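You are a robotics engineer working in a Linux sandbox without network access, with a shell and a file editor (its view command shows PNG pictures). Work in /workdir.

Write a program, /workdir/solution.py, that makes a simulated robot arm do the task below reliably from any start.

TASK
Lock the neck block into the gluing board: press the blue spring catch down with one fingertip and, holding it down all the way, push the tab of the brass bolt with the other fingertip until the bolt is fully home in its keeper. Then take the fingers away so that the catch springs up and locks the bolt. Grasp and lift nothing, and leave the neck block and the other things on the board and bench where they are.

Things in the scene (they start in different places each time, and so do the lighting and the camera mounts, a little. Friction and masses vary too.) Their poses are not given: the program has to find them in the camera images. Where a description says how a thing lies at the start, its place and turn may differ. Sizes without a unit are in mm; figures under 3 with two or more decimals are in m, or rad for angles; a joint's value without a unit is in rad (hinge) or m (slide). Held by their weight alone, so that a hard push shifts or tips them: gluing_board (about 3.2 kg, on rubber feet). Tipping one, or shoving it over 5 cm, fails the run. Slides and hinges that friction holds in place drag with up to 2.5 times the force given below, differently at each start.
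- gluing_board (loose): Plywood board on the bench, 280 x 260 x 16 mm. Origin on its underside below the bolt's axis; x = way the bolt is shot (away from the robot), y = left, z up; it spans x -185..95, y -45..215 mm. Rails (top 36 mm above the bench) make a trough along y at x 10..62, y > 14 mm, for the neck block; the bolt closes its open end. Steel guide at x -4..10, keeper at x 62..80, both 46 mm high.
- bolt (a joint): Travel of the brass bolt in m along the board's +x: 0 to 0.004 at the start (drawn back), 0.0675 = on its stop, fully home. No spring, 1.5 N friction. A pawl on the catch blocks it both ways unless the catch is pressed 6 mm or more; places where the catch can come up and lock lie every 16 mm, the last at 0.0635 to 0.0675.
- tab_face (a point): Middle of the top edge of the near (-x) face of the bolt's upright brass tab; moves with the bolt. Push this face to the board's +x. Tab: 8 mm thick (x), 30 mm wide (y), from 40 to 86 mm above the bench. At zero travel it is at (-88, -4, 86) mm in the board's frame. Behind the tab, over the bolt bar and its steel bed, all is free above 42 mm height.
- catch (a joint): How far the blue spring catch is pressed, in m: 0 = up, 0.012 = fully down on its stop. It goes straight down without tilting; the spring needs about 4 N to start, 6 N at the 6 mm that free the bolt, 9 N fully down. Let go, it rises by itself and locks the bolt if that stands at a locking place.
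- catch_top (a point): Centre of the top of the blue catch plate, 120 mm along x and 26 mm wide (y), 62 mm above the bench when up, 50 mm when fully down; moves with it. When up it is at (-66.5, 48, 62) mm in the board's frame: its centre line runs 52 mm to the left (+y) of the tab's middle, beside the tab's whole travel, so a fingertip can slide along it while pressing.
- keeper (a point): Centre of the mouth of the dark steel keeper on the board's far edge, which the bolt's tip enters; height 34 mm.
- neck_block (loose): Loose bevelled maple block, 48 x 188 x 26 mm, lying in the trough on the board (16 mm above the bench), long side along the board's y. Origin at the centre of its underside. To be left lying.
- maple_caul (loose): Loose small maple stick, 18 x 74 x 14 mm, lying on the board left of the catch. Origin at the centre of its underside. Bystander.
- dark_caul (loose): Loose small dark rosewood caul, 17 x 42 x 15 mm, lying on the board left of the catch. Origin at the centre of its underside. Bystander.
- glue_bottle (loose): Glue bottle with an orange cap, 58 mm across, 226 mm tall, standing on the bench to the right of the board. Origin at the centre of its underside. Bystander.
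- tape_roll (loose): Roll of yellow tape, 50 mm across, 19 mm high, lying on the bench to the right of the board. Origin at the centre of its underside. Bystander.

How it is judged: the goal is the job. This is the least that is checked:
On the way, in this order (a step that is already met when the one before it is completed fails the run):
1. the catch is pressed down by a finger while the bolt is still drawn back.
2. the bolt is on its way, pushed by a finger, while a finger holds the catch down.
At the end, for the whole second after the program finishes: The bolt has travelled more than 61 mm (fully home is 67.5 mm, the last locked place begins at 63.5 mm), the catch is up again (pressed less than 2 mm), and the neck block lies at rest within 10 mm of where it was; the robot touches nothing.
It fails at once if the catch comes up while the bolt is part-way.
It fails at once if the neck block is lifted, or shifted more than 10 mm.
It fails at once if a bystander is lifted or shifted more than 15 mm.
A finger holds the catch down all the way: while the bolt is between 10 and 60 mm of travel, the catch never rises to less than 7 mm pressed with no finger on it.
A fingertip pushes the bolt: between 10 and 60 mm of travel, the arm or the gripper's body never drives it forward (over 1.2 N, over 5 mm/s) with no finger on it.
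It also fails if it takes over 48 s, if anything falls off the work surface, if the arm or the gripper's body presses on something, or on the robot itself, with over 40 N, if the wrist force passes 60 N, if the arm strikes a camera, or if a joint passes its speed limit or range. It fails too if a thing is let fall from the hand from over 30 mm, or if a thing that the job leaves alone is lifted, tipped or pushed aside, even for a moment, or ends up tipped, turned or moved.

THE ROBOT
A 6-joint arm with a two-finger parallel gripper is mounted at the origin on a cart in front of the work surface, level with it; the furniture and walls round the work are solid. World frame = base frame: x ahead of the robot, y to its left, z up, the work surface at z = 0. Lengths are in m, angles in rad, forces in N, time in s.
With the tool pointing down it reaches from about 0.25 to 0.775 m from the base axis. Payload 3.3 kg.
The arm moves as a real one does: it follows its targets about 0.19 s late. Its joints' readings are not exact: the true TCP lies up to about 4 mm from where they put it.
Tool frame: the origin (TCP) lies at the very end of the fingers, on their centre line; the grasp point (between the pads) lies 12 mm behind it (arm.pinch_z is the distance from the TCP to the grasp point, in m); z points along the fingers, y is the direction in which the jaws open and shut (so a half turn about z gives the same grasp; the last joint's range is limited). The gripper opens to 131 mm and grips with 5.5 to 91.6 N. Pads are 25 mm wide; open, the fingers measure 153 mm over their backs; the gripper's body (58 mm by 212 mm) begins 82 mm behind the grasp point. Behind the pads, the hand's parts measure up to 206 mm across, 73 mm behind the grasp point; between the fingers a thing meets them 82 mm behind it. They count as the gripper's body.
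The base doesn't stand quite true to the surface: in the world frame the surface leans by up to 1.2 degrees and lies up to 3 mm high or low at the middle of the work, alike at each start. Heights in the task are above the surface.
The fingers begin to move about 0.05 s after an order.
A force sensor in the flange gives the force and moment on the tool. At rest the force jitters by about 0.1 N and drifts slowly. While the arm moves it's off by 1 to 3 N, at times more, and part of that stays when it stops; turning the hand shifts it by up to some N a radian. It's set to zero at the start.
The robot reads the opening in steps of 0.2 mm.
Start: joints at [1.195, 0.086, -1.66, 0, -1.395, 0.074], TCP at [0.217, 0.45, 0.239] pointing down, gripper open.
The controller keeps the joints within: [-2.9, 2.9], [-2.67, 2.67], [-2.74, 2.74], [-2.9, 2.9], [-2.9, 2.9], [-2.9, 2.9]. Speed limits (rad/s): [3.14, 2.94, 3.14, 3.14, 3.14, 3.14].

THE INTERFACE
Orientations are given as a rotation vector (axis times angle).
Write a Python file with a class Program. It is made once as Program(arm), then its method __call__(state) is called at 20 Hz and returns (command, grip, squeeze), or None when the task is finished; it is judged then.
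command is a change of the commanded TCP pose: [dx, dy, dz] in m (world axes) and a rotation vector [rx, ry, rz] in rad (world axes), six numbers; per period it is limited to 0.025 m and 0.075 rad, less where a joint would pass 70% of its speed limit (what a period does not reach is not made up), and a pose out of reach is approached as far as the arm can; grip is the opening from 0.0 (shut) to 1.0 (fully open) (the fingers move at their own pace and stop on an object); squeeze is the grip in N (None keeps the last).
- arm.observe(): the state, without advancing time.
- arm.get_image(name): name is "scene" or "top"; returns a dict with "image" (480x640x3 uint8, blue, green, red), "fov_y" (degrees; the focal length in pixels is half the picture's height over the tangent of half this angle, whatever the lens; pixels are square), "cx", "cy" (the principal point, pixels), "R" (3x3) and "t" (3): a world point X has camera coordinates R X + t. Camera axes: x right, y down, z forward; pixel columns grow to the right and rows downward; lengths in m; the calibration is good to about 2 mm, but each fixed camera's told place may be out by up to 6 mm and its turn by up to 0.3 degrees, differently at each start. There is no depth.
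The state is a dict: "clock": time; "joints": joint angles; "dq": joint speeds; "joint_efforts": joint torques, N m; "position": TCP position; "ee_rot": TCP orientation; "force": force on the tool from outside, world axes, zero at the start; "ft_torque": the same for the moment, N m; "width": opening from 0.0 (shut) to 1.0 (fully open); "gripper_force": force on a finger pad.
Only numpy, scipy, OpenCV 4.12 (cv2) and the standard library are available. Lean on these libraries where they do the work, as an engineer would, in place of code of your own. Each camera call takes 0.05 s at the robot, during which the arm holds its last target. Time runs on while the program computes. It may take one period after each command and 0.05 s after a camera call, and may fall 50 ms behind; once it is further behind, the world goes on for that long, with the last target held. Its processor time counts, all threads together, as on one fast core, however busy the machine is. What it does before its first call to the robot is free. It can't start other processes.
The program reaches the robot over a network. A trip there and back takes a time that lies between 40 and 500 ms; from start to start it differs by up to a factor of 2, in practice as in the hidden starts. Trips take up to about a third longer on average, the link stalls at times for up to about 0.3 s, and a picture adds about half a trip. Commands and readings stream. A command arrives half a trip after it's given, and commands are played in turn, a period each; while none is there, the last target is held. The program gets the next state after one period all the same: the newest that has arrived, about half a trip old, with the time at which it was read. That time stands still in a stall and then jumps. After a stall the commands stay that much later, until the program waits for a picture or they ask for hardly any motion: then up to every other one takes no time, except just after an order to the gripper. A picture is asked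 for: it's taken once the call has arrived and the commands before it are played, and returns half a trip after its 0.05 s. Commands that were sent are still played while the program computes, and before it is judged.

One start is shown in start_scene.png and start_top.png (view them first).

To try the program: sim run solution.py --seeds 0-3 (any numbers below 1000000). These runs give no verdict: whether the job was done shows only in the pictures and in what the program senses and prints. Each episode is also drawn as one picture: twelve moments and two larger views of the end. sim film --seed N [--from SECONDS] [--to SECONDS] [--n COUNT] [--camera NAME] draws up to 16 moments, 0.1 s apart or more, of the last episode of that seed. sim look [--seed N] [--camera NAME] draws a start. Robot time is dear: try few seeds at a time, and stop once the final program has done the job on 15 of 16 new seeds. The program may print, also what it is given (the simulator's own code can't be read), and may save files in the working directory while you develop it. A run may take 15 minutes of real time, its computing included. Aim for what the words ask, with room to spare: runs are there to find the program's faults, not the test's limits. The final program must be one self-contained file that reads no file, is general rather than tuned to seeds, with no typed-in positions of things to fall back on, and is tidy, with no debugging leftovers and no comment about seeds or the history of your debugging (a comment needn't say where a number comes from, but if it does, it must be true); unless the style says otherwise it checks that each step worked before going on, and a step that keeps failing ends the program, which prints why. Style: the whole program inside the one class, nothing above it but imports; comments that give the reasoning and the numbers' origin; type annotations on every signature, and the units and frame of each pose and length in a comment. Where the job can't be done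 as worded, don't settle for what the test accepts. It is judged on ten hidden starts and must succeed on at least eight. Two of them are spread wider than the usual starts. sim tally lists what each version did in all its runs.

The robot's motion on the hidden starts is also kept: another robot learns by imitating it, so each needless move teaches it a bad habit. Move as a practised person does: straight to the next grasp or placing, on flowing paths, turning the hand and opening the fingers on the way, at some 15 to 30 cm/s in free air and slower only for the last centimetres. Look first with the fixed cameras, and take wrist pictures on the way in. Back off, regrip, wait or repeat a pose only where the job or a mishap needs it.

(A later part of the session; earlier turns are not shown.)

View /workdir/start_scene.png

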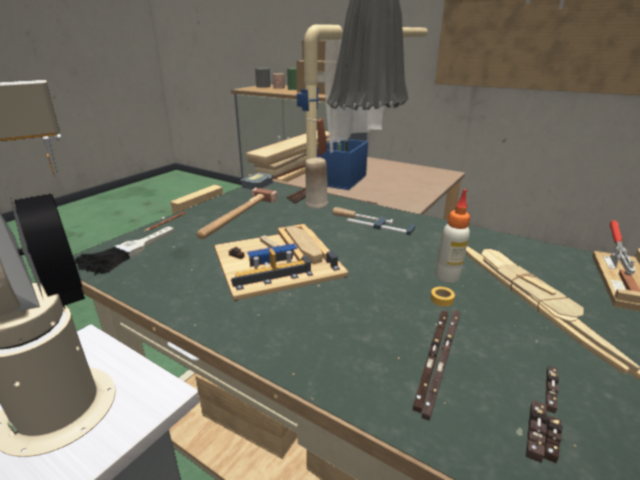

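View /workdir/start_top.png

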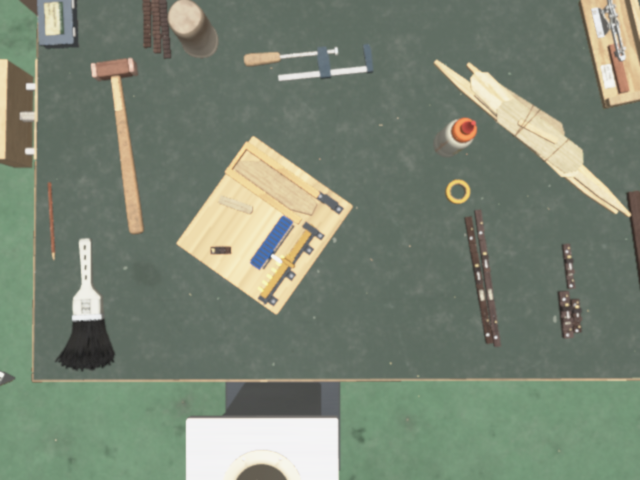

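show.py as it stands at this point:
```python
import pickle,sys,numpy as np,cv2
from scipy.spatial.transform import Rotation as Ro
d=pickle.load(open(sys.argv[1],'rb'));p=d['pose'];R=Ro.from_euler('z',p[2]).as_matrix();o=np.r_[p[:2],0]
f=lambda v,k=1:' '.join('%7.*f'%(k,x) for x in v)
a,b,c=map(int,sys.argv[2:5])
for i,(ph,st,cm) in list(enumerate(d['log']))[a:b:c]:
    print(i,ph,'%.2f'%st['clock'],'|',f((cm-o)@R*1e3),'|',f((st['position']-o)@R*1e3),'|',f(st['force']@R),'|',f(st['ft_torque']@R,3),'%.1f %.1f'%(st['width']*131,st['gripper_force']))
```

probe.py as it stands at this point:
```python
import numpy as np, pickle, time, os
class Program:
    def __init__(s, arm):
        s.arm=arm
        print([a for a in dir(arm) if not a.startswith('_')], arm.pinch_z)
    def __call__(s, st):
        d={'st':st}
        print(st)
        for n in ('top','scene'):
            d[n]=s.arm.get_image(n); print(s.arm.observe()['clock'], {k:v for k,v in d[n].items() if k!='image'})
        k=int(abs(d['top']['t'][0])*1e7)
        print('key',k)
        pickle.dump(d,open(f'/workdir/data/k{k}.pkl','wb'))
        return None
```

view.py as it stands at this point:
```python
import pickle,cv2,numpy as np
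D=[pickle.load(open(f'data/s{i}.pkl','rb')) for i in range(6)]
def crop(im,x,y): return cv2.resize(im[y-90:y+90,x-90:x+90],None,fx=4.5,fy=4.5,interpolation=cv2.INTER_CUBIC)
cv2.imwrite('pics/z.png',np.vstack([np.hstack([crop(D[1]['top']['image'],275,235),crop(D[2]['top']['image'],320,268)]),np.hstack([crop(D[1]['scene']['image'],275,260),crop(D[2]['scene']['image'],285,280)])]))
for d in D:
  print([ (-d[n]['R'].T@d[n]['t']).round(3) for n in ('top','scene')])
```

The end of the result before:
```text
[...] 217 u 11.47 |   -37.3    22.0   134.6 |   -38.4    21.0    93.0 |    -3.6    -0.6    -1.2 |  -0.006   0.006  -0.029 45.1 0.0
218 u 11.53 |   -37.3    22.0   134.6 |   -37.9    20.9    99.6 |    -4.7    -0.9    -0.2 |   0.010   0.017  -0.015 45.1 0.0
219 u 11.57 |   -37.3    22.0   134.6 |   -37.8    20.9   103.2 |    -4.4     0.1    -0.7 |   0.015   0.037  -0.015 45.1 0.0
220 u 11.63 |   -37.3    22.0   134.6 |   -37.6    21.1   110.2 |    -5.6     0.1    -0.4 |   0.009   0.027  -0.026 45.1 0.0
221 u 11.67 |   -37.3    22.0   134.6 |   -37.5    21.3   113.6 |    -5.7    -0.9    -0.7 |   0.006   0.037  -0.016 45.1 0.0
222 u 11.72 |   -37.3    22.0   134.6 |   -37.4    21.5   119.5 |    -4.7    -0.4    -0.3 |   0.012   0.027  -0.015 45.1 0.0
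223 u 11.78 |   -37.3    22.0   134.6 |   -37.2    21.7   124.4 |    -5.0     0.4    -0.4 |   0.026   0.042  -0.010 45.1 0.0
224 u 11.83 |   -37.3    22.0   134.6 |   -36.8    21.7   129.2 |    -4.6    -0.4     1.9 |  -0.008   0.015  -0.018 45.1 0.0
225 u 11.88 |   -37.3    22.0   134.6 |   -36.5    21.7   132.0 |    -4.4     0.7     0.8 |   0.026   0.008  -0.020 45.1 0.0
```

```bash
cd /workdir; cat > solution.py <<'E'
from typing import Any, Generator, Optional

import cv2
import numpy as np
from scipy.interpolate import BPoly
from scipy.ndimage import map_coordinates
from scipy.optimize import least_squares
from scipy.spatial.transform import Rotation


class Program:
    """Shoot the gluing board's bolt while holding its spring catch down.

    The hand points down, jaws across the bolt, opened so that the left finger
    is over the catch and the right one behind the tab. One stroke (down,
    forward, up) then does the job. The cameras place the stroke to some mm;
    the catch's height, the tab and the bolt's stop are found by touch.

    Units are m, rad, N and s unless noted. "World" is the robot's base frame.
    "Board" is the task's board frame (x along the bolt, y left, z up). A board
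    pose is (x, y, yaw) of that frame in the world. A "view" is a picture with
    its calibration. Steps that move are generators: they yield one order per
    period and raise RuntimeError, with the reason, when they have failed.
    """

    Order = tuple[np.ndarray, float, float]  # command, grip, squeeze
    PERIOD = 0.05  # s

    # Geometry from the task's description (m, board frame).
    BOARD_THICKNESS = 0.016
    CATCH_TOP = np.array([-0.0665, 0.048, 0.062])
    CATCH_SIZE = (0.120, 0.026)
    TAB_FACE = np.array([-0.088, -0.004, 0.086])
    FULL_TRAVEL = 0.0675
    START_PLAY = 0.004  # the bolt starts up to this far along
    # Stretches of the board's outline, clear of corners and rails:
    # (from, to, outward normal), each (x, y) in the board frame, in m.
    NEAR_EDGE = ((-0.185, -0.035), (-0.185, 0.205), (-1, 0))
    RIGHT_EDGE = ((-0.175, -0.045), (0.085, -0.045), (0, -1))
    LEFT_EDGE = ((-0.175, 0.215), (-0.040, 0.215), (0, 1))
    FAR_EDGE = ((0.095, -0.035), (0.095, 0.205), (1, 0))

    # Catch and tab are 52 mm apart and a fingertip is roughly 7 mm thick, so
    # a 45 mm gap (of 131 mm) centres a finger on each.
    GRIP = 0.045 / 0.131
    SQUEEZE = 40.0  # N; grips nothing, only holds the opening against drag
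    HALF_PAD = 0.0125  # m, from the TCP to a finger's leading edge
    # Allowance (m) for cameras, joint readings and bench height together.
    SIGHT_ERROR = 0.012
    RUN_UP = 0.014  # m, gap behind the tab on landing: more than that error

    # The catch's spring, as measured with the finger pad.
    SPRING_PRELOAD = 3.4  # N
    SPRING_RATE = 400.0  # N/m
    # Hold the catch midway between the 7 mm required and its stop at 12 mm.
    # On the stop the stiff arm presses so hard that it drags the board along.
    HOLD_DEPTH = 0.0095  # m
    SAG = 0.0025  # m; measured: a sliding hand runs this far below its target
    TRAIL = 0.003  # m; and at least this far behind it, however slow it goes

    # Speeds (m/s). An order's effect is seen up to about 0.5 s later, so the
    # two touching speeds are set by how far the hand may overrun in that time.
    AIR_SPEED = 0.28
    PRESS_SPEED = 0.016  # overruns less than the holding depth
    PUSH_SPEED = 0.05
    SEAT_SPEED = 0.005  # adds about 7 N on the stop, which the board withstands
    AIR_ACCEL = 0.5  # m/s^2
    PUSH_ACCEL = 0.15  # m/s^2

    # Loads on the fingers (N).
    TOUCH_LOAD = 0.9  # below the spring's preload and the bolt's 1.5 N friction
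    STOP_LOAD = 1.2  # rise over the bolt's running friction that marks its stop
    JAM_LOAD = 7.0  # about twice the bolt's greatest friction, 3.75 N
    TRIES = 3

    def __init__(self, arm: Any) -> None:
        self.arm = arm
        self.state: dict = {}
        self.fresh = True  # False while a stalled link repeats an old state
        self.board = np.zeros(3)  # board pose (m, m, rad; world)
        self.target = np.zeros(3)  # commanded TCP (m, board frame)
        self.steps = self.run()

    def __call__(self, state: dict) -> Optional[Order]:
        self.fresh = state["clock"] != self.state.get("clock")
        self.state = state
        return next(self.steps, None)

    # ------------------------------------------------------------------ job

    def run(self) -> Generator[Order, None, None]:
        """Do the steps in turn; after a failure, say why and leave the board."""
        try:
            self.board = self.locate_board()
        except RuntimeError as reason:
            print(f"Stopped: {reason}.")
            return
        self.target = self.tcp()
        try:
            yield from self.approach()
            catch_z = yield from self.press_catch()
            yield from self.push_bolt(catch_z)
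        except RuntimeError as reason:
            print(f"Stopped: {reason}.")
            yield from self.withdraw()
            return
        # Off a locking place the pawl keeps the catch about 6 mm down, and the
        # rising finger loses it there; a locking catch follows it to the top.
        free_z = yield from self.withdraw()
        if catch_z - free_z > 0.003:
            print("Stopped: the catch did not spring up behind the finger.")
        else:
            print("The bolt is home and the catch has locked it.")

    def approach(self) -> Generator[Order, None, None]:
        """Sweep to just above the catch, turning and narrowing the hand on the way."""
        # Landing point (m, board frame), midway between catch and tab.
        end = np.array([self.TAB_FACE[0] - self.HALF_PAD - self.RUN_UP,
                        (self.TAB_FACE[1] + self.CATCH_TOP[1]) / 2,
                        self.CATCH_TOP[2] + self.SIGHT_ERROR])
        # A control point 0.11 m overhead keeps the path high until the end,
        # so that the fingers come down past the tab vertically.
        overhead = end + [0.0, 0.0, 0.11]
        points = [self.target, (self.target + overhead) / 2, overhead, end]
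        # Tool x along the bolt: of the two possible turns, the one near the start's.
        wanted = Rotation.from_euler("xz", [np.pi, self.board[2]])
        turn = (wanted * Rotation.from_rotvec(self.state["ee_rot"]).inv()).as_rotvec()
        yield from self.sweep(points, turn, self.PRESS_SPEED)
        if abs(self.state["width"] - self.GRIP) > 0.03:  # 4 mm
            raise RuntimeError("the fingers did not reach their opening")

    def press_catch(self) -> Generator[Order, None, float]:
        """Touch the catch and press it. Returns the TCP's z (m) at first touch."""
        free_z = self.tcp()[2]
        while self.load() < self.TOUCH_LOAD:
            free_z = self.tcp()[2]
            # Bench and joint readings are out by 7 mm at most; much lower, the
            # right finger would meet the bolt's bar.
            if free_z < self.CATCH_TOP[2] - 0.009:
                raise RuntimeError("the finger did not meet the catch")
            # Never feel onward without news from the hand.
            drop = self.PRESS_SPEED * self.PERIOD if self.fresh else 0.0
            yield self.order(self.target - [0.0, 0.0, drop])
        # The top lies between the last two readings; the spring's load says where.
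        z = self.tcp()[2]
        pressed = (self.load() - self.SPRING_PRELOAD) / self.SPRING_RATE
        catch_z = float(np.clip(z + pressed, z, free_z))

        # Go on once the catch is seen to have given 4 mm: the orders for the
        # rest are already under way, so the press flows into the push.
        hold_z = catch_z - self.HOLD_DEPTH + self.SAG
        deadline = self.state["clock"] + 2.0
        while self.target[2] != hold_z or catch_z - self.tcp()[2] < 0.004:
            if self.state["clock"] > deadline:
                raise RuntimeError("the catch does not go down")
            z = max(hold_z, self.target[2] - self.PRESS_SPEED * self.PERIOD)
            yield self.order(np.r_[self.target[:2], z])
        if abs(self.extra_load(catch_z)) > self.SPRING_PRELOAD:
            raise RuntimeError("what the finger pressed does not feel like the catch")
        return catch_z

    def push_bolt(self, catch_z: float) -> Generator[Order, None, None]:
        """Slide along the catch (top at TCP height catch_z, m) until the bolt's stop is felt."""
        start_x = self.tcp()[0]
        tare = self.extra_load(catch_z)
        # Bounds on the TCP's x (m, board frame) where the finger meets the tab:
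        # from the cameras at first, then from the readings either side of the touch.
        tab_min, tab_max = (self.TAB_FACE[0] - self.HALF_PAD
                            + np.array([-self.SIGHT_ERROR, self.SIGHT_ERROR]))
        free_x = start_x
        pushing: list[tuple[float, float]] = []  # (x, load on the tab) since the touch
        top_speed, speed, jams = self.PUSH_SPEED, 0.0, 0
        deadline = self.state["clock"] + 30.0  # time for the whole stroke at a creep
        while self.state["clock"] < deadline:
            x, _, z = self.tcp()
            push = self.extra_load(catch_z) - tare
            too_high = z - (catch_z - self.HOLD_DEPTH)

            # Three loaded readings in a row tell the tab from a passing jolt.
            if self.fresh and push > self.TOUCH_LOAD:
                pushing.append((x, push))
                if len(pushing) == 3:
                    tab_min, tab_max = free_x, pushing[0][0]
            elif self.fresh and len(pushing) < 3:
                free_x, pushing = x, []
            stop_min = tab_min + self.FULL_TRAVEL - self.START_PLAY
            stop_max = tab_max + self.FULL_TRAVEL

            # Resistance counts as the stop only where the stop can be, give or
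            # take 2 mm for the give in hand and board.
            friction = np.median([load for _, load in pushing]) if pushing else 0.0
            if x > stop_min - 0.002 and push > friction + self.STOP_LOAD:
                return
            if x > stop_max + 0.002:
                raise RuntimeError("the bolt's stop was not felt after a full stroke")
            if push > self.JAM_LOAD and len(pushing) > 1:
                jams += 1
                if jams == self.TRIES:
                    raise RuntimeError("the bolt keeps jamming short of its keeper")
                # Unload the tab, put the depth right, and after 0.6 s creep on.
                relaxed = np.array([x, self.target[1], self.target[2] - too_high])
                for _ in range(12):
                    yield self.order(relaxed)
                top_speed, speed = self.SEAT_SPEED, 0.0
                continue

            # Be down to a creep at the nearest place the stop can be.
            room = stop_min + self.TRAIL - self.target[0]
            speed = self.next_speed(speed, top_speed, self.SEAT_SPEED, room, self.PUSH_ACCEL)
            advance = speed * self.PERIOD if self.fresh or room > 0 else 0.0
            # Trim the depth once the sag has set in, 2 mm into the slide. A gain
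            # of 0.06 a period is stable with 10 to 15 periods of delay.
            trim = 0.06 * too_high if self.fresh and x > start_x + 0.002 else 0.0
            yield self.order(self.target + [advance, 0.0, -trim])
        raise RuntimeError("the push ran out of time")

    def withdraw(self) -> Generator[Order, None, float]:
        """Rise clear of the tab. Returns the lowest TCP z (m) at which the fingers were free."""
        # Dropping the target's lead over the hand unloads the tab at once.
        yield self.order(np.r_[self.tcp()[0], self.target[1:]])
        # End (m, board frame) 30 mm above the tab and 8 mm back, so as not to rub it.
        end = np.array([self.target[0] - 0.008, self.target[1], self.TAB_FACE[2] + 0.03])
        rise = self.sweep([self.target, end], np.zeros(3), 0.0)
        free_z = np.inf
        deadline = self.state["clock"] + 3.0
        while self.state["clock"] < deadline:
            if self.load() < self.TOUCH_LOAD:
                free_z = min(free_z, self.tcp()[2])
            order = next(rise, None)
            if order is None and self.tcp()[2] > self.TAB_FACE[2]:
                break
            yield order or self.order(self.target)
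        return free_z

    # --------------------------------------------------- sensing and motion

    def tcp(self) -> np.ndarray:
        """The measured TCP (m, board frame)."""
        offset = self.state["position"] - np.r_[self.board[:2], 0.0]
        return Rotation.from_euler("z", -self.board[2]).apply(offset)

    def load(self) -> float:
        """Load on both fingers together (N).

        The pad reading is half of that, and unlike the wrist sensor it is not
        thrown off by the arm's motion.
        """
        return 2.0 * self.state["gripper_force"]

    def extra_load(self, catch_z: float) -> float:
        """Load (N) beyond that of the catch's spring, its top at TCP height catch_z (m)."""
        depth = catch_z - self.tcp()[2]
        return self.load() - self.SPRING_PRELOAD - self.SPRING_RATE * depth

    def order(self, target: np.ndarray, turn: np.ndarray = np.zeros(3)) -> Order:
        """Move the target (m, board frame) and turn by a rotation vector (rad, world)."""
        shift = Rotation.from_euler("z", self.board[2]).apply(target - self.target)
        self.target = target
        return np.r_[shift, turn], self.GRIP, self.SQUEEZE

    def next_speed(self, speed: float, top: float, final: float, room: float,
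                   accel: float) -> float:
        """Next period's speed (m/s): up to top, but down to final within room (m)."""
        room = max(room - speed * self.PERIOD, 0.0)
        return min(speed + accel * self.PERIOD, top, np.sqrt(final**2 + 2 * accel * room))

    def sweep(self, points: list[np.ndarray], turn: np.ndarray,
              final_speed: float) -> Generator[Order, None, None]:
        """Follow a Bezier curve (control points in m, board frame) through free air.

        The turn (rotation vector, rad, world) is eased over the first 80% of
        the way; the curve is left at final_speed (m/s).
        """
        curve = BPoly(np.array(points)[:, None], [0.0, 1.0])
        knots = np.linspace(0.0, 1.0, 200)
        arc = np.r_[0.0, np.cumsum(np.linalg.norm(np.diff(curve(knots), axis=0), axis=1))]
        final_speed = max(final_speed, self.SEAT_SPEED)  # so that the end is reached
        gone = speed = turned = 0.0
        while gone < arc[-1]:
            speed = self.next_speed(speed, self.AIR_SPEED, final_speed, arc[-1] - gone,
                                    self.AIR_ACCEL)
            gone += speed * self.PERIOD
            share = np.sin(np.pi / 2 * min(gone / (0.8 * arc[-1]), 1.0)) ** 2
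            yield self.order(curve(np.interp(gone, arc, knots)), turn * (share - turned))
            turned = share

    # --------------------------------------------------------------- vision

    def locate_board(self) -> np.ndarray:
        """The board pose (m, m, rad; world), from the two fixed cameras."""
        sides = [self.NEAR_EDGE, self.RIGHT_EDGE, self.LEFT_EDGE]
        for _ in range(self.TRIES):
            top = self.arm.get_image("top")
            for guess in self.guess_from_catch(top):
                top_pose = self.fit_outline(top, guess, sides + [self.FAR_EDGE])
                if top_pose is None:
                    continue
                # From the side, the rails hide the far edge.
                scene = self.arm.get_image("scene")
                scene_pose = self.fit_outline(scene, top_pose, sides)
                if scene_pose is None:
                    print("The side view of the board is unclear; going by the top view.")
                    return top_pose
                return self.triangulate([top, scene], [top_pose, scene_pose])
        raise RuntimeError("the gluing board was not found in the top view")

    def guess_from_catch(self, view: dict) -> list[np.ndarray]:
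        """A rough board pose (m, m, rad; world) for each blue patch of the catch's size."""
        hsv = cv2.cvtColor(view["image"], cv2.COLOR_BGR2HSV)
        blue = cv2.inRange(hsv, (98, 80, 50), (125, 255, 255))  # steel is less saturated
        blue = cv2.morphologyEx(blue, cv2.MORPH_CLOSE, np.ones((3, 3), np.uint8))  # grey ribs
        guesses = []
        for contour in cv2.findContours(blue, cv2.RETR_EXTERNAL, cv2.CHAIN_APPROX_SIMPLE)[0]:
            rim = self.back_project(view, contour[:, 0], self.CATCH_TOP[2])
            centre, (length, width), degrees = cv2.minAreaRect(rim[:, :2].astype(np.float32))
            if length < width:
                length, width, degrees = width, length, degrees + 90
            if np.allclose((length, width), self.CATCH_SIZE, rtol=0.1, atol=0.008):
                yaw = np.radians((degrees + 90) % 180 - 90)  # the bolt shoots away from the robot
                offset = Rotation.from_euler("z", yaw).apply(self.CATCH_TOP)
                guesses.append(np.r_[centre - offset[:2], yaw])
        return guesses

    def fit_outline(self, view: dict, pose: np.ndarray,
                    edges: list[tuple]) -> Optional[np.ndarray]:
        """Refine a board pose (m, m, rad; world) on these edges; None if they do not fit."""
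        for reach in (12, 4):  # pixels: first wide enough for the cameras' errors, then close
            found = [self.find_edge(view, pose, edge, reach) for edge in edges]
            if min(len(rows) for rows in found) < 8:  # a third of an edge's samples
                return None
            rows = np.vstack(found)
            fit = least_squares(self.edge_errors, pose, args=(view, rows), loss="soft_l1",
                                f_scale=0.5, x_scale="jac")
            pose = fit.x
        # The true outline fits to within a pixel wherever nothing hides it.
        return pose if np.mean(np.abs(fit.fun) < 1.5) > 0.75 else None

    def find_edge(self, view: dict, pose: np.ndarray, edge: tuple, reach: int) -> list[np.ndarray]:
        """Seek an edge within reach (pixels) of where a board pose (m, m, rad; world) puts it.

        Each row is a point of the edge (m, board frame), the pixel found for
        it, and the edge's outward normal in the picture.
        """
        start, end, outward = (np.r_[part, 0.0] for part in edge)
        corner, outside = self.to_world(pose, np.array([start, start + 0.01 * outward]))
        # Where the camera sees the board's side, the outline is the lower edge.
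        sees_side = (self.eye(view) - corner) @ (outside - corner) > 0
        points = np.linspace(start, end, 25)
        points[:, 2] = 0.0 if sees_side else self.BOARD_THICKNESS
        pixels = self.project(view, self.to_world(pose, points))
        along = pixels[-1] - pixels[0]
        normal = np.array([along[1], -along[0]]) / np.linalg.norm(along)
        normal *= np.sign(normal @ (self.project(view, outside) - self.project(view, corner)))

        # Pale wood and green bench differ most in red. Sample it across the
        # edge, from inside to outside, four times a pixel.
        offsets = np.linspace(-reach, reach, 8 * reach + 1)
        grid = pixels[:, None] + offsets[:, None] * normal
        profiles = map_coordinates(view["image"][..., 2], [grid[..., 1], grid[..., 0]],
                                   output=float, order=1, mode="nearest")
        rows = []
        for point, pixel, red in zip(points, pixels, profiles):
            bench = red[-4:].mean()
            bright = np.flatnonzero(red > bench + 25)  # beyond the bench's mottling
            if bright.size == 0 or bright[-1] < 8:
                continue
            wood = red[bright[-1] - 8:bright[-1] + 1].max()  # the blur is some 2 pixels wide
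            # Halfway in light; squaring roughly undoes the picture's gamma.
            last = np.flatnonzero(red**2 > (bench**2 + wood**2) / 2)[-1]
            rows.append(np.r_[point, pixel + offsets[last] * normal, normal])
        return rows

    def edge_errors(self, pose: np.ndarray, view: dict, rows: np.ndarray) -> np.ndarray:
        """How far (pixels) a board pose (m, m, rad; world) misses find_edge's rows."""
        miss = self.project(view, self.to_world(pose, rows[:, :3])) - rows[:, 3:5]
        return np.sum(miss * rows[:, 5:], axis=1)

    def triangulate(self, views: list[dict], poses: list[np.ndarray]) -> np.ndarray:
        """Merge the board poses (m, m, rad; world) seen in the views, keeping the first's yaw.

        Each camera really gives a line of sight to the spot under the catch.
        The lines and the spot's known height are weighted by their errors:
        3 mm and 0.15 degrees for a camera (half the stated limits), 3 mm for
        the bench's height.
        """
        spot = np.r_[self.CATCH_TOP[:2], self.BOARD_THICKNESS]  # m, board frame
        first = self.to_world(poses[0], spot)
        information = np.diag([0.0, 0.0, 1 / 0.003**2])
        pull = np.zeros(3)
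        for view, pose in zip(views, poses):
            seen = self.to_world(pose, spot)
            ray = seen - self.eye(view)
            variance = 0.003**2 + (ray @ ray) * np.radians(0.15) ** 2
            weight = (np.eye(3) - np.outer(ray, ray) / (ray @ ray)) / variance
            information += weight
            pull += weight @ (seen - first)
        return poses[0] + np.r_[np.linalg.solve(information, pull)[:2], 0.0]

    @staticmethod
    def to_world(pose: np.ndarray, points: np.ndarray) -> np.ndarray:
        """Board-frame points (m) in the world (m), given a board pose (m, m, rad; world)."""
        return Rotation.from_euler("z", pose[2]).apply(points) + np.r_[pose[:2], 0.0]

    @staticmethod
    def eye(view: dict) -> np.ndarray:
        """The camera's place (m, world)."""
        return -view["R"].T @ view["t"]

    @staticmethod
    def focal(view: dict) -> float:
        """The camera's focal length (pixels)."""
        return view["image"].shape[0] / 2 / np.tan(np.radians(view["fov_y"]) / 2)

    def project(self, view: dict, points: np.ndarray) -> np.ndarray:
        """The pixels (column, row) of points (m, world)."""
        local = points @ view["R"].T + view["t"]
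        return self.focal(view) * local[..., :2] / local[..., 2:] + [view["cx"], view["cy"]]

    def back_project(self, view: dict, pixels: np.ndarray, height: float) -> np.ndarray:
        """The points (m, world) at a height (m, world z) seen at pixels (column, row)."""
        flat = (pixels - np.array([view["cx"], view["cy"]])) / self.focal(view)
        rays = np.c_[flat, np.ones(len(flat))] @ view["R"]
        eye = self.eye(view)
        return eye + rays * (height - eye[2]) / rays[:, 2:]
E
cat > logtail.py <<'E'


import pickle
_Base=Program
class Program(_Base):
    def __init__(s,arm):
        s.log=[];s.im=[];real=arm
        class A:
            def get_image(_,n):
                v=real.get_image(n);s.im.append(v);return v
        _Base.__init__(s,A())
    def __call__(s,st):
        r=_Base.__call__(s,st)
        g=s.steps.gi_yieldfrom
        s.log.append((g.__name__[:4] if g else 'end',st,s.to_world(s.board,s.target)))
        if r is None:
            s.arm.get_image('scene');s.arm.get_image('top');s.arm.get_image('scene')
            k=int(abs(s.im[0]['t'][0])*1e7);print('key',k)
            pickle.dump(dict(log=s.log,im=s.im,pose=s.board),open(f'/workdir/data/k{k}.pkl','wb'))
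        return r
E
cat > dev.sh <<'E'
cat solution.py logtail.py $2 > dev.py; sim run dev.py --seeds $1 | tee out.txt
awk '/^seed [0-9]+:/{s=$2;sub(":","",s)} /key/{print "mv data/k"$2".pkl data/r"s".pkl"}' out.txt | sh
E
cat > rep.py <<'E'
import pickle,sys,numpy as np,cv2
from solution import *
P=Program(None);T=[]
for sd in sys.argv[1:]:
    d=pickle.load(open(f'data/r{sd}.pkl','rb'));p=d['pose'];R=Rotation.from_euler('z',p[2]).as_matrix();o=np.r_[p[:2],0];L=d['log']
    ph=np.array([l[0] for l in L]);X=np.array([(l[1]['position']-o)@R*1e3 for l in L]);C=np.array([(l[2]-o)@R*1e3 for l in L]);G=np.array([2*l[1]['gripper_force'] for l in L]);F=np.array([l[1]['force']@R for l in L]);t=np.array([l[1]['clock'] for l in L])
    i0=np.argmax(G>.9);top=np.clip(X[i0,2]+(G[i0]-3.4)/.4,X[i0,2],X[i0-1,2]);F-=F[i0-4:i0].mean(0);dep=top-X[:,2];ex=G-3.4-.4*dep
    I=np.flatnonzero(ph=='push');it=I[np.argmax(ex[I]-ex[I[0]]>.9)];ie=I[-1]+1
    S=[P.NEAR_EDGE,P.RIGHT_EDGE,P.LEFT_EDGE];a=P.fit_outline(d['im'][1],p,S);b=P.fit_outline(d['im'][-1],p,S)
    sh='?' if a is None or b is None else np.round((b-a)*[1e3,1e3,57.3],1)
    print(f"{sd}: pose {p[0]:.3f} {p[1]:.3f} {np.degrees(p[2]):.0f} top {top:.1f} tare {ex[I[0]]:.2f} tab x {X[it,0]:.1f} stop x {X[ie,0]:.1f} dy {X[ie,1]-22:.1f} depth@tab {dep[it]:.1f} [{dep[it:ie].min():.1f},{dep[I].max():.1f}] bolt {ex[it+3]:.2f}->{ex[ie-4]:.2f} Fx run {-np.median(F[it:ie,0]):.1f} max {-F[i0:,0].min():.1f} lead {C[ie-1,0]-X[ie-1,0]:.1f} vend {(X[ie-2,0]-X[ie-4,0])*10:.0f} t {t[i0]:.1f}/{t[ie]:.1f}/{t[-1]:.1f} stale {(np.diff(t)==0).sum()} shift {sh}")
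    row=[]
    for c in d['im'][-2:]:
        u=P.project(c,P.to_world(p,np.array([-.02,.03,.04]))).astype(int)
        row.append(cv2.resize(c['image'][u[1]-60:u[1]+60,u[0]-60:u[0]+60],None,fx=4,fy=4,interpolation=cv2.INTER_CUBIC))
    T.append(np.vstack(row))
while len(T)%4:T.append(T[0]*0)
cv2.imwrite('pics/z.png',np.vstack([np.hstack(T[i:i+4]) for i in range(0,len(T),4)]))
E
python3 - <<'E'
import pickle,time
from solution import *
for i in range(6):
    d=pickle.load(open(f'data/s{i}.pkl','rb'))
    class A:
        def get_image(s,n): return d[n]
    t=time.process_time();P=Program(A());p=P.locate_board();print(P.to_world(p,P.CATCH_TOP).round(4),np.degrees(p[2]).round(1),round(time.process_time()-t,3))
E
sh dev.sh 2-3; python3 rep.py 2 3; python3 show.py data/r3.pkl 52 200 2
```

View /workdir/pics/z.png

```text
[ 0.495  -0.0434  0.062 ] -11.0 0.022
[ 0.522  -0.0823  0.062 ] 10.7 0.019
[ 0.4459 -0.1619  0.062 ] -6.2 0.017
[ 0.5386 -0.1448  0.062 ] -18.1 0.02
[ 0.5379 -0.0375  0.062 ] -7.8 0.02
[0.4598 0.0753 0.062 ] -23.7 0.02
seed 2: ran (11.52 s)
  peaks (forces smoothed over 0.04 s; joint_speed as a share of its limit): {'wrist_N': 17.9, 'joint_speed': 0.26}
  printed:
    The bolt is home and the catch has locked it.
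    key 1203878
seed 3: ran (11.13 s)
  peaks (forces smoothed over 0.04 s; joint_speed as a share of its limit): {'wrist_N': 17.46, 'joint_speed': 0.23}
  printed:
    The bolt is home and the catch has locked it.
    key 1305781
seed 2 drawn, picture: /workdir/pics/film_10_2.png
seed 3 drawn, picture: /workdir/pics/film_10_3.png
2 run
2: pose 0.507 -0.217 -6 top 65.4 tare -0.09 tab x -99.9 stop x -36.5 dy -2.0 depth@tab 9.4 [9.4,9.8] bolt 1.70->1.51 Fx run 10.0 max 15.1 lead 7.3 vend 5 t 4.7/8.2/9.1 stale 0 shift [0.  0.1 0. ]
3: pose 0.587 -0.211 -18 top 65.6 tare -0.02 tab x -101.2 stop x -36.1 dy 0.2 depth@tab 9.5 [9.5,9.7] bolt 1.81->1.56 Fx run 8.8 max 14.2 lead 6.2 vend 5 t 4.5/8.1/9.0 stale 1 shift [0.3 0.1 0.1]
52 appr 3.02 |  -126.0    34.8   114.1 |  -185.0    97.9   161.5 |     0.9    -2.9    -0.4 |  -0.030   0.001  -0.009 45.1 0.0
54 appr 3.13 |  -119.1    27.1   100.1 |  -166.2    77.1   150.7 |    -0.0    -2.5    -0.4 |  -0.039  -0.011  -0.020 45.1 0.0
56 appr 3.23 |  -115.8    23.5    88.3 |  -151.3    60.6   139.6 |     1.3    -4.1    -0.6 |  -0.070  -0.035  -0.022 45.1 0.0
58 appr 3.33 |  -114.7    22.3    80.1 |  -137.0    44.3   124.8 |     2.6    -3.8    -0.8 |  -0.074  -0.047  -0.003 45.1 0.0
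60 appr 3.43 |  -114.5    22.0    75.8 |  -127.9    33.5   110.7 |    -0.3    -3.1     0.2 |  -0.081  -0.043  -0.023 45.1 0.0
62 appr 3.53 |  -114.5    22.0    74.0 |  -122.2    27.0    97.8 |     0.3    -2.3    -0.8 |  -0.075  -0.028  -0.013 45.1 0.0
64 pres 3.63 |  -114.5    22.0    73.2 |  -118.6    24.1    87.6 |     1.4    -3.1    -2.0 |  -0.054  -0.013  -0.028 45.1 0.0
66 pres 3.73 |  -114.5    22.0    71.6 |  -116.4    23.1    80.9 |     0.8    -1.8    -0.4 |  -0.010  -0.001  -0.009 45.1 0.0
68 pres 3.83 |  -114.5    22.0    70.0 |  -115.0    22.8    77.6 |     0.7    -1.7    -0.8 |  -0.022   0.011  -0.023 45.1 0.0
70 pres 3.93 |  -114.5    22.0    68.4 |  -114.1    22.7    75.9 |     0.9    -1.8    -0.4 |  -0.026   0.005   0.000 45.1 0.0
72 pres 4.03 |  -114.5    22.0    66.8 |  -113.3    22.7    74.5 |     0.8    -2.1    -0.5 |  -0.016   0.001  -0.019 45.1 0.0
74 pres 4.13 |  -114.5    22.0    65.2 |  -112.6    22.6    73.2 |     0.7    -2.5    -0.3 |  -0.034   0.002  -0.020 45.1 0.0
76 pres 4.22 |  -114.5    22.0    63.6 |  -112.4    22.6    71.6 |     1.0    -2.1    -0.1 |  -0.027  -0.018  -0.035 45.1 0.0
78 pres 4.33 |  -114.5    22.0    62.0 |  -113.3    22.4    69.2 |     0.2    -3.5    -1.1 |  -0.029   0.016  -0.019 45.1 0.0
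80 pres 4.43 |  -114.5    22.0    60.4 |  -113.9    22.4    67.0 |     0.1    -2.8     0.0 |  -0.023   0.004  -0.020 45.1 0.0
82 pres 4.53 |  -114.5    22.0    58.8 |  -114.1    22.3    65.5 |     0.1    -2.2     3.9 |   0.156   0.094  -0.015 45.1 1.7
84 pres 4.63 |  -114.5    22.0    58.6 |  -114.1    22.3    63.9 |    -0.9    -1.1     4.0 |   0.256   0.277   0.027 45.1 2.0
86 pres 4.72 |  -114.5    22.0    58.6 |  -114.1    22.3    62.4 |    -0.6    -0.9     4.2 |   0.338   0.277  -0.006 45.1 2.3
88 push 4.83 |  -113.4    22.0    58.6 |  -114.1    22.4    60.7 |    -0.7     0.1     4.9 |   0.424   0.206  -0.003 45.1 2.7
90 push 4.93 |  -110.7    22.0    58.6 |  -114.2    22.4    59.8 |    -0.3    -0.5     5.0 |   0.470   0.197  -0.005 45.1 2.8
92 push 5.03 |  -106.6    22.0    58.6 |  -114.2    22.3    59.5 |    -0.4    -0.6     5.1 |   0.485   0.257   0.005 45.1 2.9
94 push 5.13 |  -101.6    22.0    58.6 |  -114.2    22.3    58.8 |     2.2    -0.5     5.5 |   0.515  -0.165  -0.054 45.1 3.0
96 push 5.23 |   -96.6    22.0    58.6 |  -114.0    22.4    57.4 |    -4.1     0.1     5.9 |   0.678   1.118   0.126 45.1 3.3
98 push 5.33 |   -91.6    22.0    58.6 |  -112.4    22.3    56.4 |    -6.4    -1.7     6.5 |   0.314   1.679   0.174 45.1 3.5
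100 push 5.43 |   -86.6    22.0    58.6 |  -108.1    22.1    56.1 |    -6.6    -1.9     6.8 |   0.209   1.710   0.188 45.1 3.6
102 push 5.53 |   -81.6    22.0    58.6 |  -103.2    22.1    56.2 |    -6.8    -1.7     6.0 |   0.184   1.684   0.180 45.1 3.6
104 push 5.63 |   -76.6    22.0    58.6 |   -98.8    22.1    56.1 |    -8.5    -2.0     8.1 |   0.236   2.108   0.149 45.1 4.5
106 push 5.73 |   -71.6    22.0    58.6 |   -93.8    22.1    56.1 |    -8.7    -1.9     9.0 |   0.219   2.069   0.148 45.1 4.5
108 push 5.83 |   -66.6    22.0    58.6 |   -89.3    22.1    56.1 |    -8.1    -1.5     7.6 |   0.223   2.083   0.132 45.1 4.5
110 push 5.93 |   -61.6    22.0    58.6 |   -83.8    22.1    56.0 |    -9.1    -1.1     7.9 |   0.235   2.102   0.145 45.1 4.5
112 push 6.03 |   -56.6    22.0    58.6 |   -79.2    22.1    56.0 |    -9.6    -1.4     7.3 |   0.260   2.098   0.151 45.1 4.5
114 push 6.13 |   -51.6    22.0    58.6 |   -73.8    22.1    56.0 |    -8.8    -1.8     7.4 |   0.271   2.105   0.162 45.1 4.5
116 push 6.23 |   -46.6    22.0    58.7 |   -68.8    22.1    56.0 |    -9.7    -2.4     8.0 |   0.267   2.101   0.130 45.1 4.5
118 push 6.33 |   -42.3    22.0    58.7 |   -63.8    22.1    56.0 |    -9.2    -1.4     6.5 |   0.268   2.103   0.136 45.1 4.5
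120 push 6.43 |   -39.3    22.0    58.7 |   -58.9    22.1    56.0 |    -8.6    -2.0     7.0 |   0.277   2.103   0.133 45.1 4.5
122 push 6.53 |   -37.6    22.0    58.7 |   -54.3    22.1    55.9 |    -9.7    -1.6     6.7 |   0.315   2.102   0.153 45.1 4.5
124 push 6.63 |   -36.9    22.0    58.7 |   -49.2    22.2    55.9 |    -8.3    -0.0     7.5 |   0.311   2.082   0.151 45.1 4.5
126 push 6.73 |   -36.4    22.0    58.8 |   -45.5    22.2    55.9 |    -8.5    -1.1     7.4 |   0.302   2.060   0.151 45.1 4.5
128 push 6.83 |   -35.9    22.0    58.8 |   -43.0    22.2    55.9 |    -9.4    -1.9     6.9 |   0.300   2.058   0.160 45.1 4.4
130 push 6.92 |   -35.4    22.0    58.8 |   -41.7    22.2    55.9 |    -9.0    -1.5     6.7 |   0.308   2.065   0.152 45.1 4.4
132 push 7.03 |   -34.9    22.0    58.8 |   -40.8    22.2    55.9 |    -8.9    -2.2     6.5 |   0.325   2.062   0.138 45.1 4.4
134 push 7.13 |   -34.4    22.0    58.9 |   -40.2    22.2    55.9 |    -8.5    -2.2     5.8 |   0.316   2.068   0.142 45.1 4.4
136 push 7.23 |   -33.9    22.0    58.9 |   -39.7    22.2    55.9 |    -8.1    -2.0     6.0 |   0.356   2.066   0.149 45.1 4.4
138 push 7.32 |   -33.4    22.0    58.9 |   -39.3    22.2    55.9 |    -8.9    -2.0     5.7 |   0.337   2.084   0.156 45.1 4.4
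140 push 7.43 |   -33.2    22.0    58.9 |   -38.7    22.2    55.9 |    -8.8    -1.8     5.4 |   0.338   2.088   0.142 45.1 4.4
142 push 7.53 |   -32.7    22.0    59.0 |   -38.3    22.2    55.9 |    -8.4    -1.9     5.3 |   0.339   2.079   0.149 45.1 4.4
144 push 7.62 |   -32.2    22.0    59.0 |   -38.0    22.2    55.9 |    -8.4    -1.9     5.3 |   0.348   2.070   0.143 45.1 4.4
146 push 7.72 |   -31.7    22.0    59.0 |   -37.6    22.2    55.9 |    -8.4    -2.0     5.5 |   0.372   2.081   0.151 45.1 4.4
148 push 7.83 |   -31.2    22.0    59.0 |   -37.1    22.2    55.9 |    -8.3    -1.7     5.1 |   0.367   2.087   0.166 45.1 4.4
150 push 7.92 |   -30.7    22.0    59.0 |   -36.7    22.2    55.9 |    -8.4    -1.8     5.3 |   0.370   2.086   0.135 45.1 4.4
152 push 8.03 |   -30.2    22.0    59.1 |   -36.1    22.2    55.9 |    -8.5    -1.7     5.3 |   0.370   2.088   0.145 45.1 4.4
154 with 8.12 |   -36.1    22.0    59.1 |   -36.1    22.2    55.9 |   -10.5    -1.4     6.8 |   0.411   2.499   0.109 44.9 5.3
156 with 8.23 |   -36.6    22.0    62.8 |   -36.1    22.2    55.9 |   -12.6    -1.1     7.8 |   0.399   2.894   0.075 44.9 6.1
158 with 8.32 |   -37.8    22.0    71.5 |   -36.0    22.2    55.9 |   -14.0    -1.0     9.0 |   0.409   3.170   0.044 44.9 6.9
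160 with 8.43 |   -39.7    22.0    85.1 |   -36.2    22.1    55.9 |    -4.4    -1.5     6.2 |   0.401   1.210   0.100 45.1 3.8
162 with 8.53 |   -41.7    22.0    98.9 |   -36.3    22.1    57.5 |     0.4    -1.9     4.2 |   0.221   0.157  -0.001 45.1 3.2
164 with 8.63 |   -43.0    22.0   108.2 |   -36.4    22.1    63.1 |     1.7    -3.0     2.1 |  -0.149  -0.234  -0.029 45.1 2.0
166 with 8.72 |   -43.7    22.0   113.3 |   -39.4    21.9    71.7 |     1.3    -1.4    -2.9 |   0.001   0.015  -0.022 45.1 0.0
168 with 8.83 |   -44.0    22.0   115.3 |   -43.1    21.6    85.7 |    -0.6    -1.8    -0.9 |  -0.013   0.043  -0.014 45.1 0.0
170 with 8.93 |   -44.1    22.0   116.0 |   -43.0    21.6    98.2 |     1.8    -2.7    -0.7 |  -0.016   0.003  -0.023 45.1 0.0
172 end 9.03 |   -44.1    22.0   116.0 |   -42.8    21.7   107.9 |     1.5    -1.5    -0.5 |  -0.017   0.008  -0.007 45.1 0.0
```

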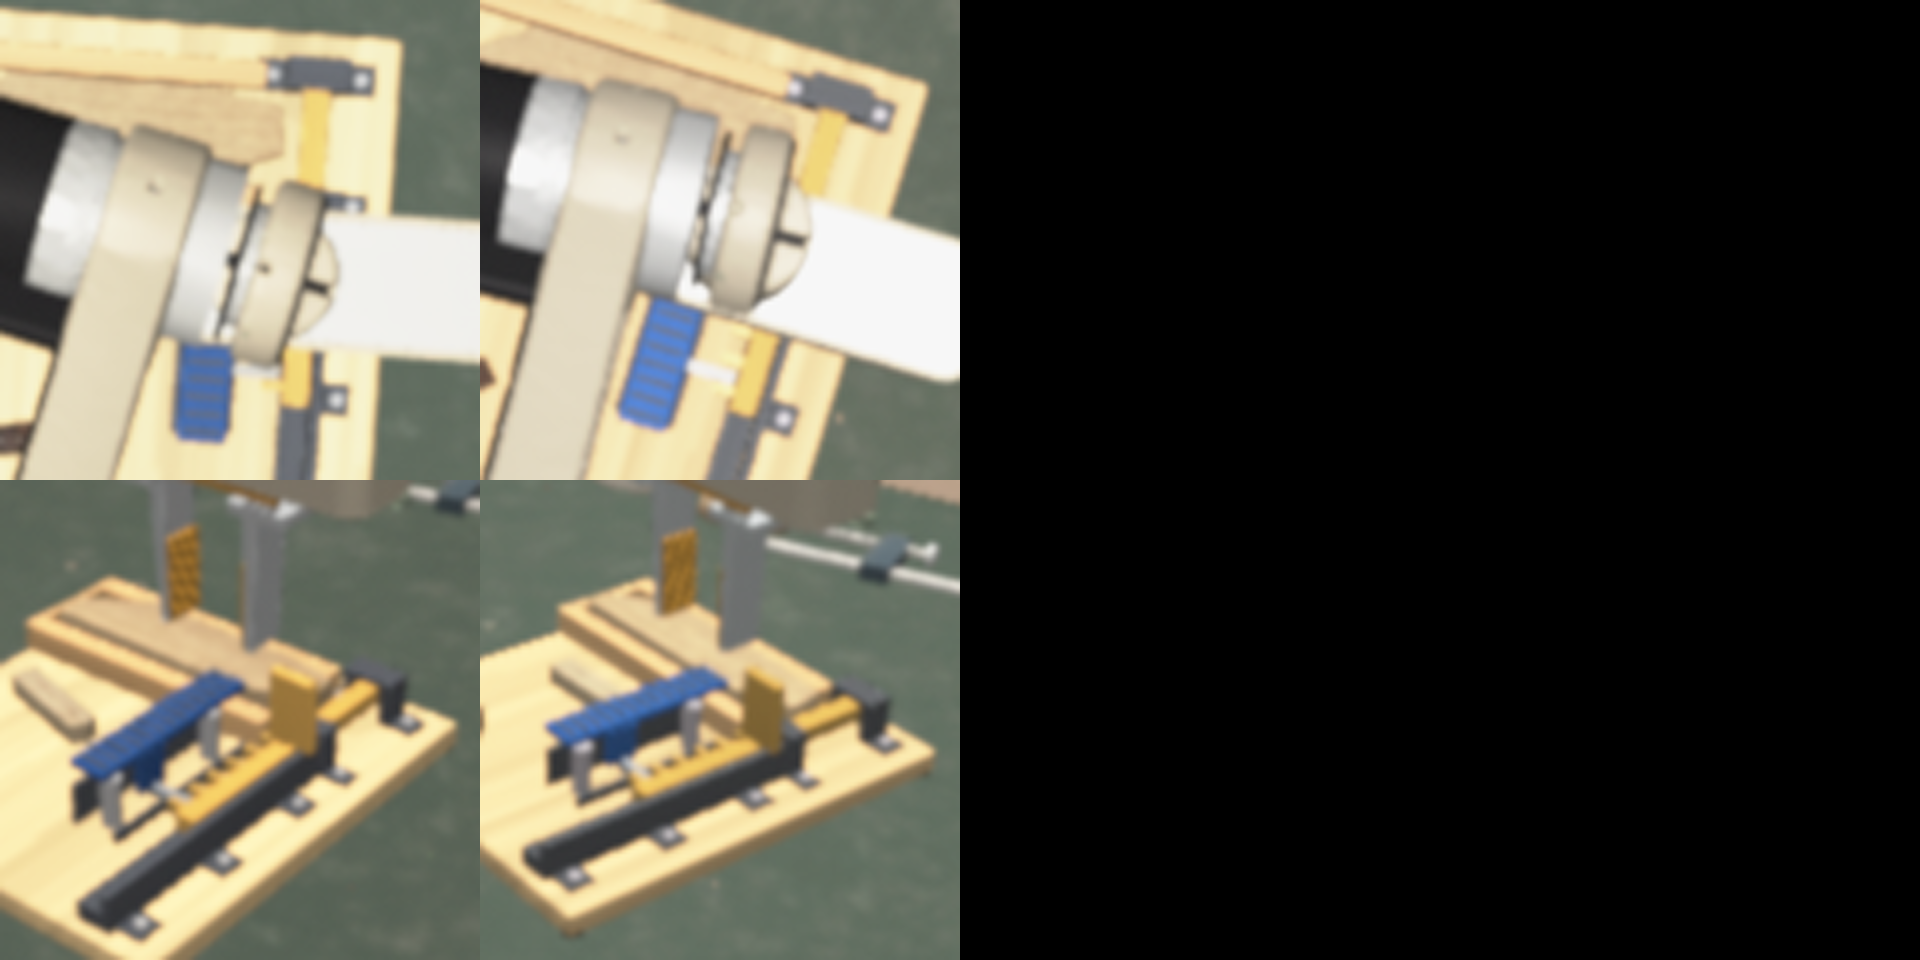

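```bash
cd /workdir; python3 - <<'E'
s=open('solution.py').read()
s=s.replace('''        yield self.order(np.r_[self.tcp()[0], self.target[1:]])
''','''        yield self.order(np.r_[self.tcp()[0], self.target[1:]])
        # Let the catch up 2 mm a period, so that the readings, which lag by more
        # than these orders take, show where it leaves the finger.
        for _ in range(4):
            yield self.order(self.target + [0.0, 0.0, 0.002])
''')
open('solution.py','w').write(s)
E
mkdir -p looks; for s in $(seq 100 139); do f=$(sim look --seed $s --camera top | awk '/picture/{print $2}'); mv $f looks/$s.png; done
cat > lk.py <<'E'
import pickle,glob
from solution import *
c=pickle.load(open('data/s3.pkl','rb'))['top'];P=Program(None);T=[]
for f in sorted(glob.glob('looks/*.png')):
    c['image']=cv2.imread(f);g=P.guess_from_catch(c)
    p=P.fit_outline(c,g[0],[P.NEAR_EDGE,P.RIGHT_EDGE,P.LEFT_EDGE,P.FAR_EDGE]) if g else None
    T.append(cv2.resize(c['image'][60:400,100:520],(240,194),interpolation=cv2.INTER_AREA))
    if p is None: print(f,'FAIL',g);continue
    m=cv2.inRange(cv2.cvtColor(c['image'],cv2.COLOR_BGR2HSV),(3,140,170),(15,255,255));m[:,:350]=0;m[:,540:]=0
    n,l,st,ce=cv2.connectedComponentsWithStats(m);k=1+np.argmax(st[1:,4])
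    b=Rotation.from_euler('z',-p[2]).apply(P.back_project(c,ce[k:k+1],.185)[0]-np.r_[p[:2],0])*1e3
    cl=np.hypot(max(b[0]+5,-145-b[0],0),max(-84-b[1],0))-29
    print(f,len(g),p[:2].round(3),np.degrees(p[2]).round(),'bottle',b[:2].round(),'clear',round(cl))
cv2.imwrite('pics/z.png',np.vstack([np.hstack(T[i:i+8]) for i in range(0,40,8)]))
E
python3 lk.py
```

View /workdir/pics/z.png

```text
looks/100.png 1 [ 0.518 -0.036] -33.0 bottle [ 361. -179.] clear 350
looks/101.png 1 [ 0.516 -0.141] -12.0 bottle [ 175. -237.] clear 208
looks/102.png 1 [ 0.606 -0.077] 17.0 bottle [  38. -382.] clear 272
looks/103.png 1 [ 0.434 -0.284] -0.0 bottle [ 208. -129.] clear 189
looks/104.png 1 [ 0.621 -0.124] -9.0 bottle [  20. -290.] clear 178
looks/105.png 1 [ 0.552 -0.072] -2.0 bottle [  36. -317.] clear 207
looks/106.png 1 [ 0.568 -0.199] 14.0 bottle [  21. -130.] clear 24
looks/107.png 1 [ 0.493 -0.243] -12.0 bottle [210. -53.] clear 186
looks/108.png 1 [ 0.599 -0.016] -7.0 bottle [  14. -369.] clear 257
looks/109.png FAIL [array([ 0.62908587, -0.0900299 , -0.46302937])]
looks/110.png 1 [ 0.525 -0.018] -2.0 bottle [ 199. -313.] clear 277
looks/111.png FAIL [array([ 0.53455379, -0.10879371,  0.0214905 ])]
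looks/112.png 1 [ 0.515 -0.166] -19.0 bottle [  79. -185.] clear 102
looks/113.png 1 [ 0.643 -0.156] -0.0 bottle [   3. -196.] clear 83
looks/114.png 1 [ 0.616 -0.213] 12.0 bottle [ -22. -170.] clear 57
looks/115.png FAIL []
looks/116.png FAIL [array([ 0.50300369, -0.06139394,  0.24562689])]
looks/117.png 1 [ 0.57  -0.147] -21.0 bottle [ 239. -179.] clear 233
looks/118.png 1 [ 0.567 -0.125] -33.0 bottle [ 227. -181.] clear 223
looks/119.png 1 [ 0.588 -0.004] -3.0 bottle [  92. -345.] clear 249
looks/120.png 1 [ 0.534 -0.223] -11.0 bottle [  66. -144.] clear 63
looks/121.png 1 [ 0.55  -0.104] -3.0 bottle [ 155. -294.] clear 235
looks/122.png FAIL []
looks/123.png 1 [ 0.593 -0.1  ] 6.0 bottle [  40. -282.] clear 174
looks/124.png 1 [ 0.61  -0.146] -13.0 bottle [  39. -232.] clear 125
looks/125.png 1 [ 0.533 -0.179] 3.0 bottle [ 189. -203.] clear 198
looks/126.png FAIL [array([ 0.5953248 , -0.04803829, -0.16450865])]
looks/127.png 1 [ 0.499 -0.279] 4.0 bottle [ 112. -108.] clear 90
looks/128.png 1 [ 0.554 -0.132] -4.0 bottle [ 205. -193.] clear 208
looks/129.png FAIL [array([ 0.48045808, -0.19565041,  0.01533427])]
looks/130.png 1 [ 0.593 -0.245] 9.0 bottle [ -53. -258.] clear 145
looks/131.png 1 [ 0.605 -0.155] -10.0 bottle [  75. -244.] clear 149
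looks/132.png 1 [ 0.558 -0.051] 7.0 bottle [ -18. -284.] clear 171
looks/133.png 1 [ 0.565 -0.012] 30.0 bottle [ -92. -393.] clear 280
looks/134.png 1 [ 0.63  -0.054] -1.0 bottle [  72. -401.] clear 297
looks/135.png 1 [ 0.618 -0.064] 28.0 bottle [ -79. -358.] clear 245
looks/136.png 1 [ 0.622 -0.185] -8.0 bottle [ -15. -194.] clear 81
looks/137.png 1 [ 0.552 -0.168] -1.0 bottle [  91. -211.] clear 130
looks/138.png FAIL []
looks/139.png 1 [ 0.473 -0.15 ] -35.0 bottle [ 242. -144.] clear 225
```

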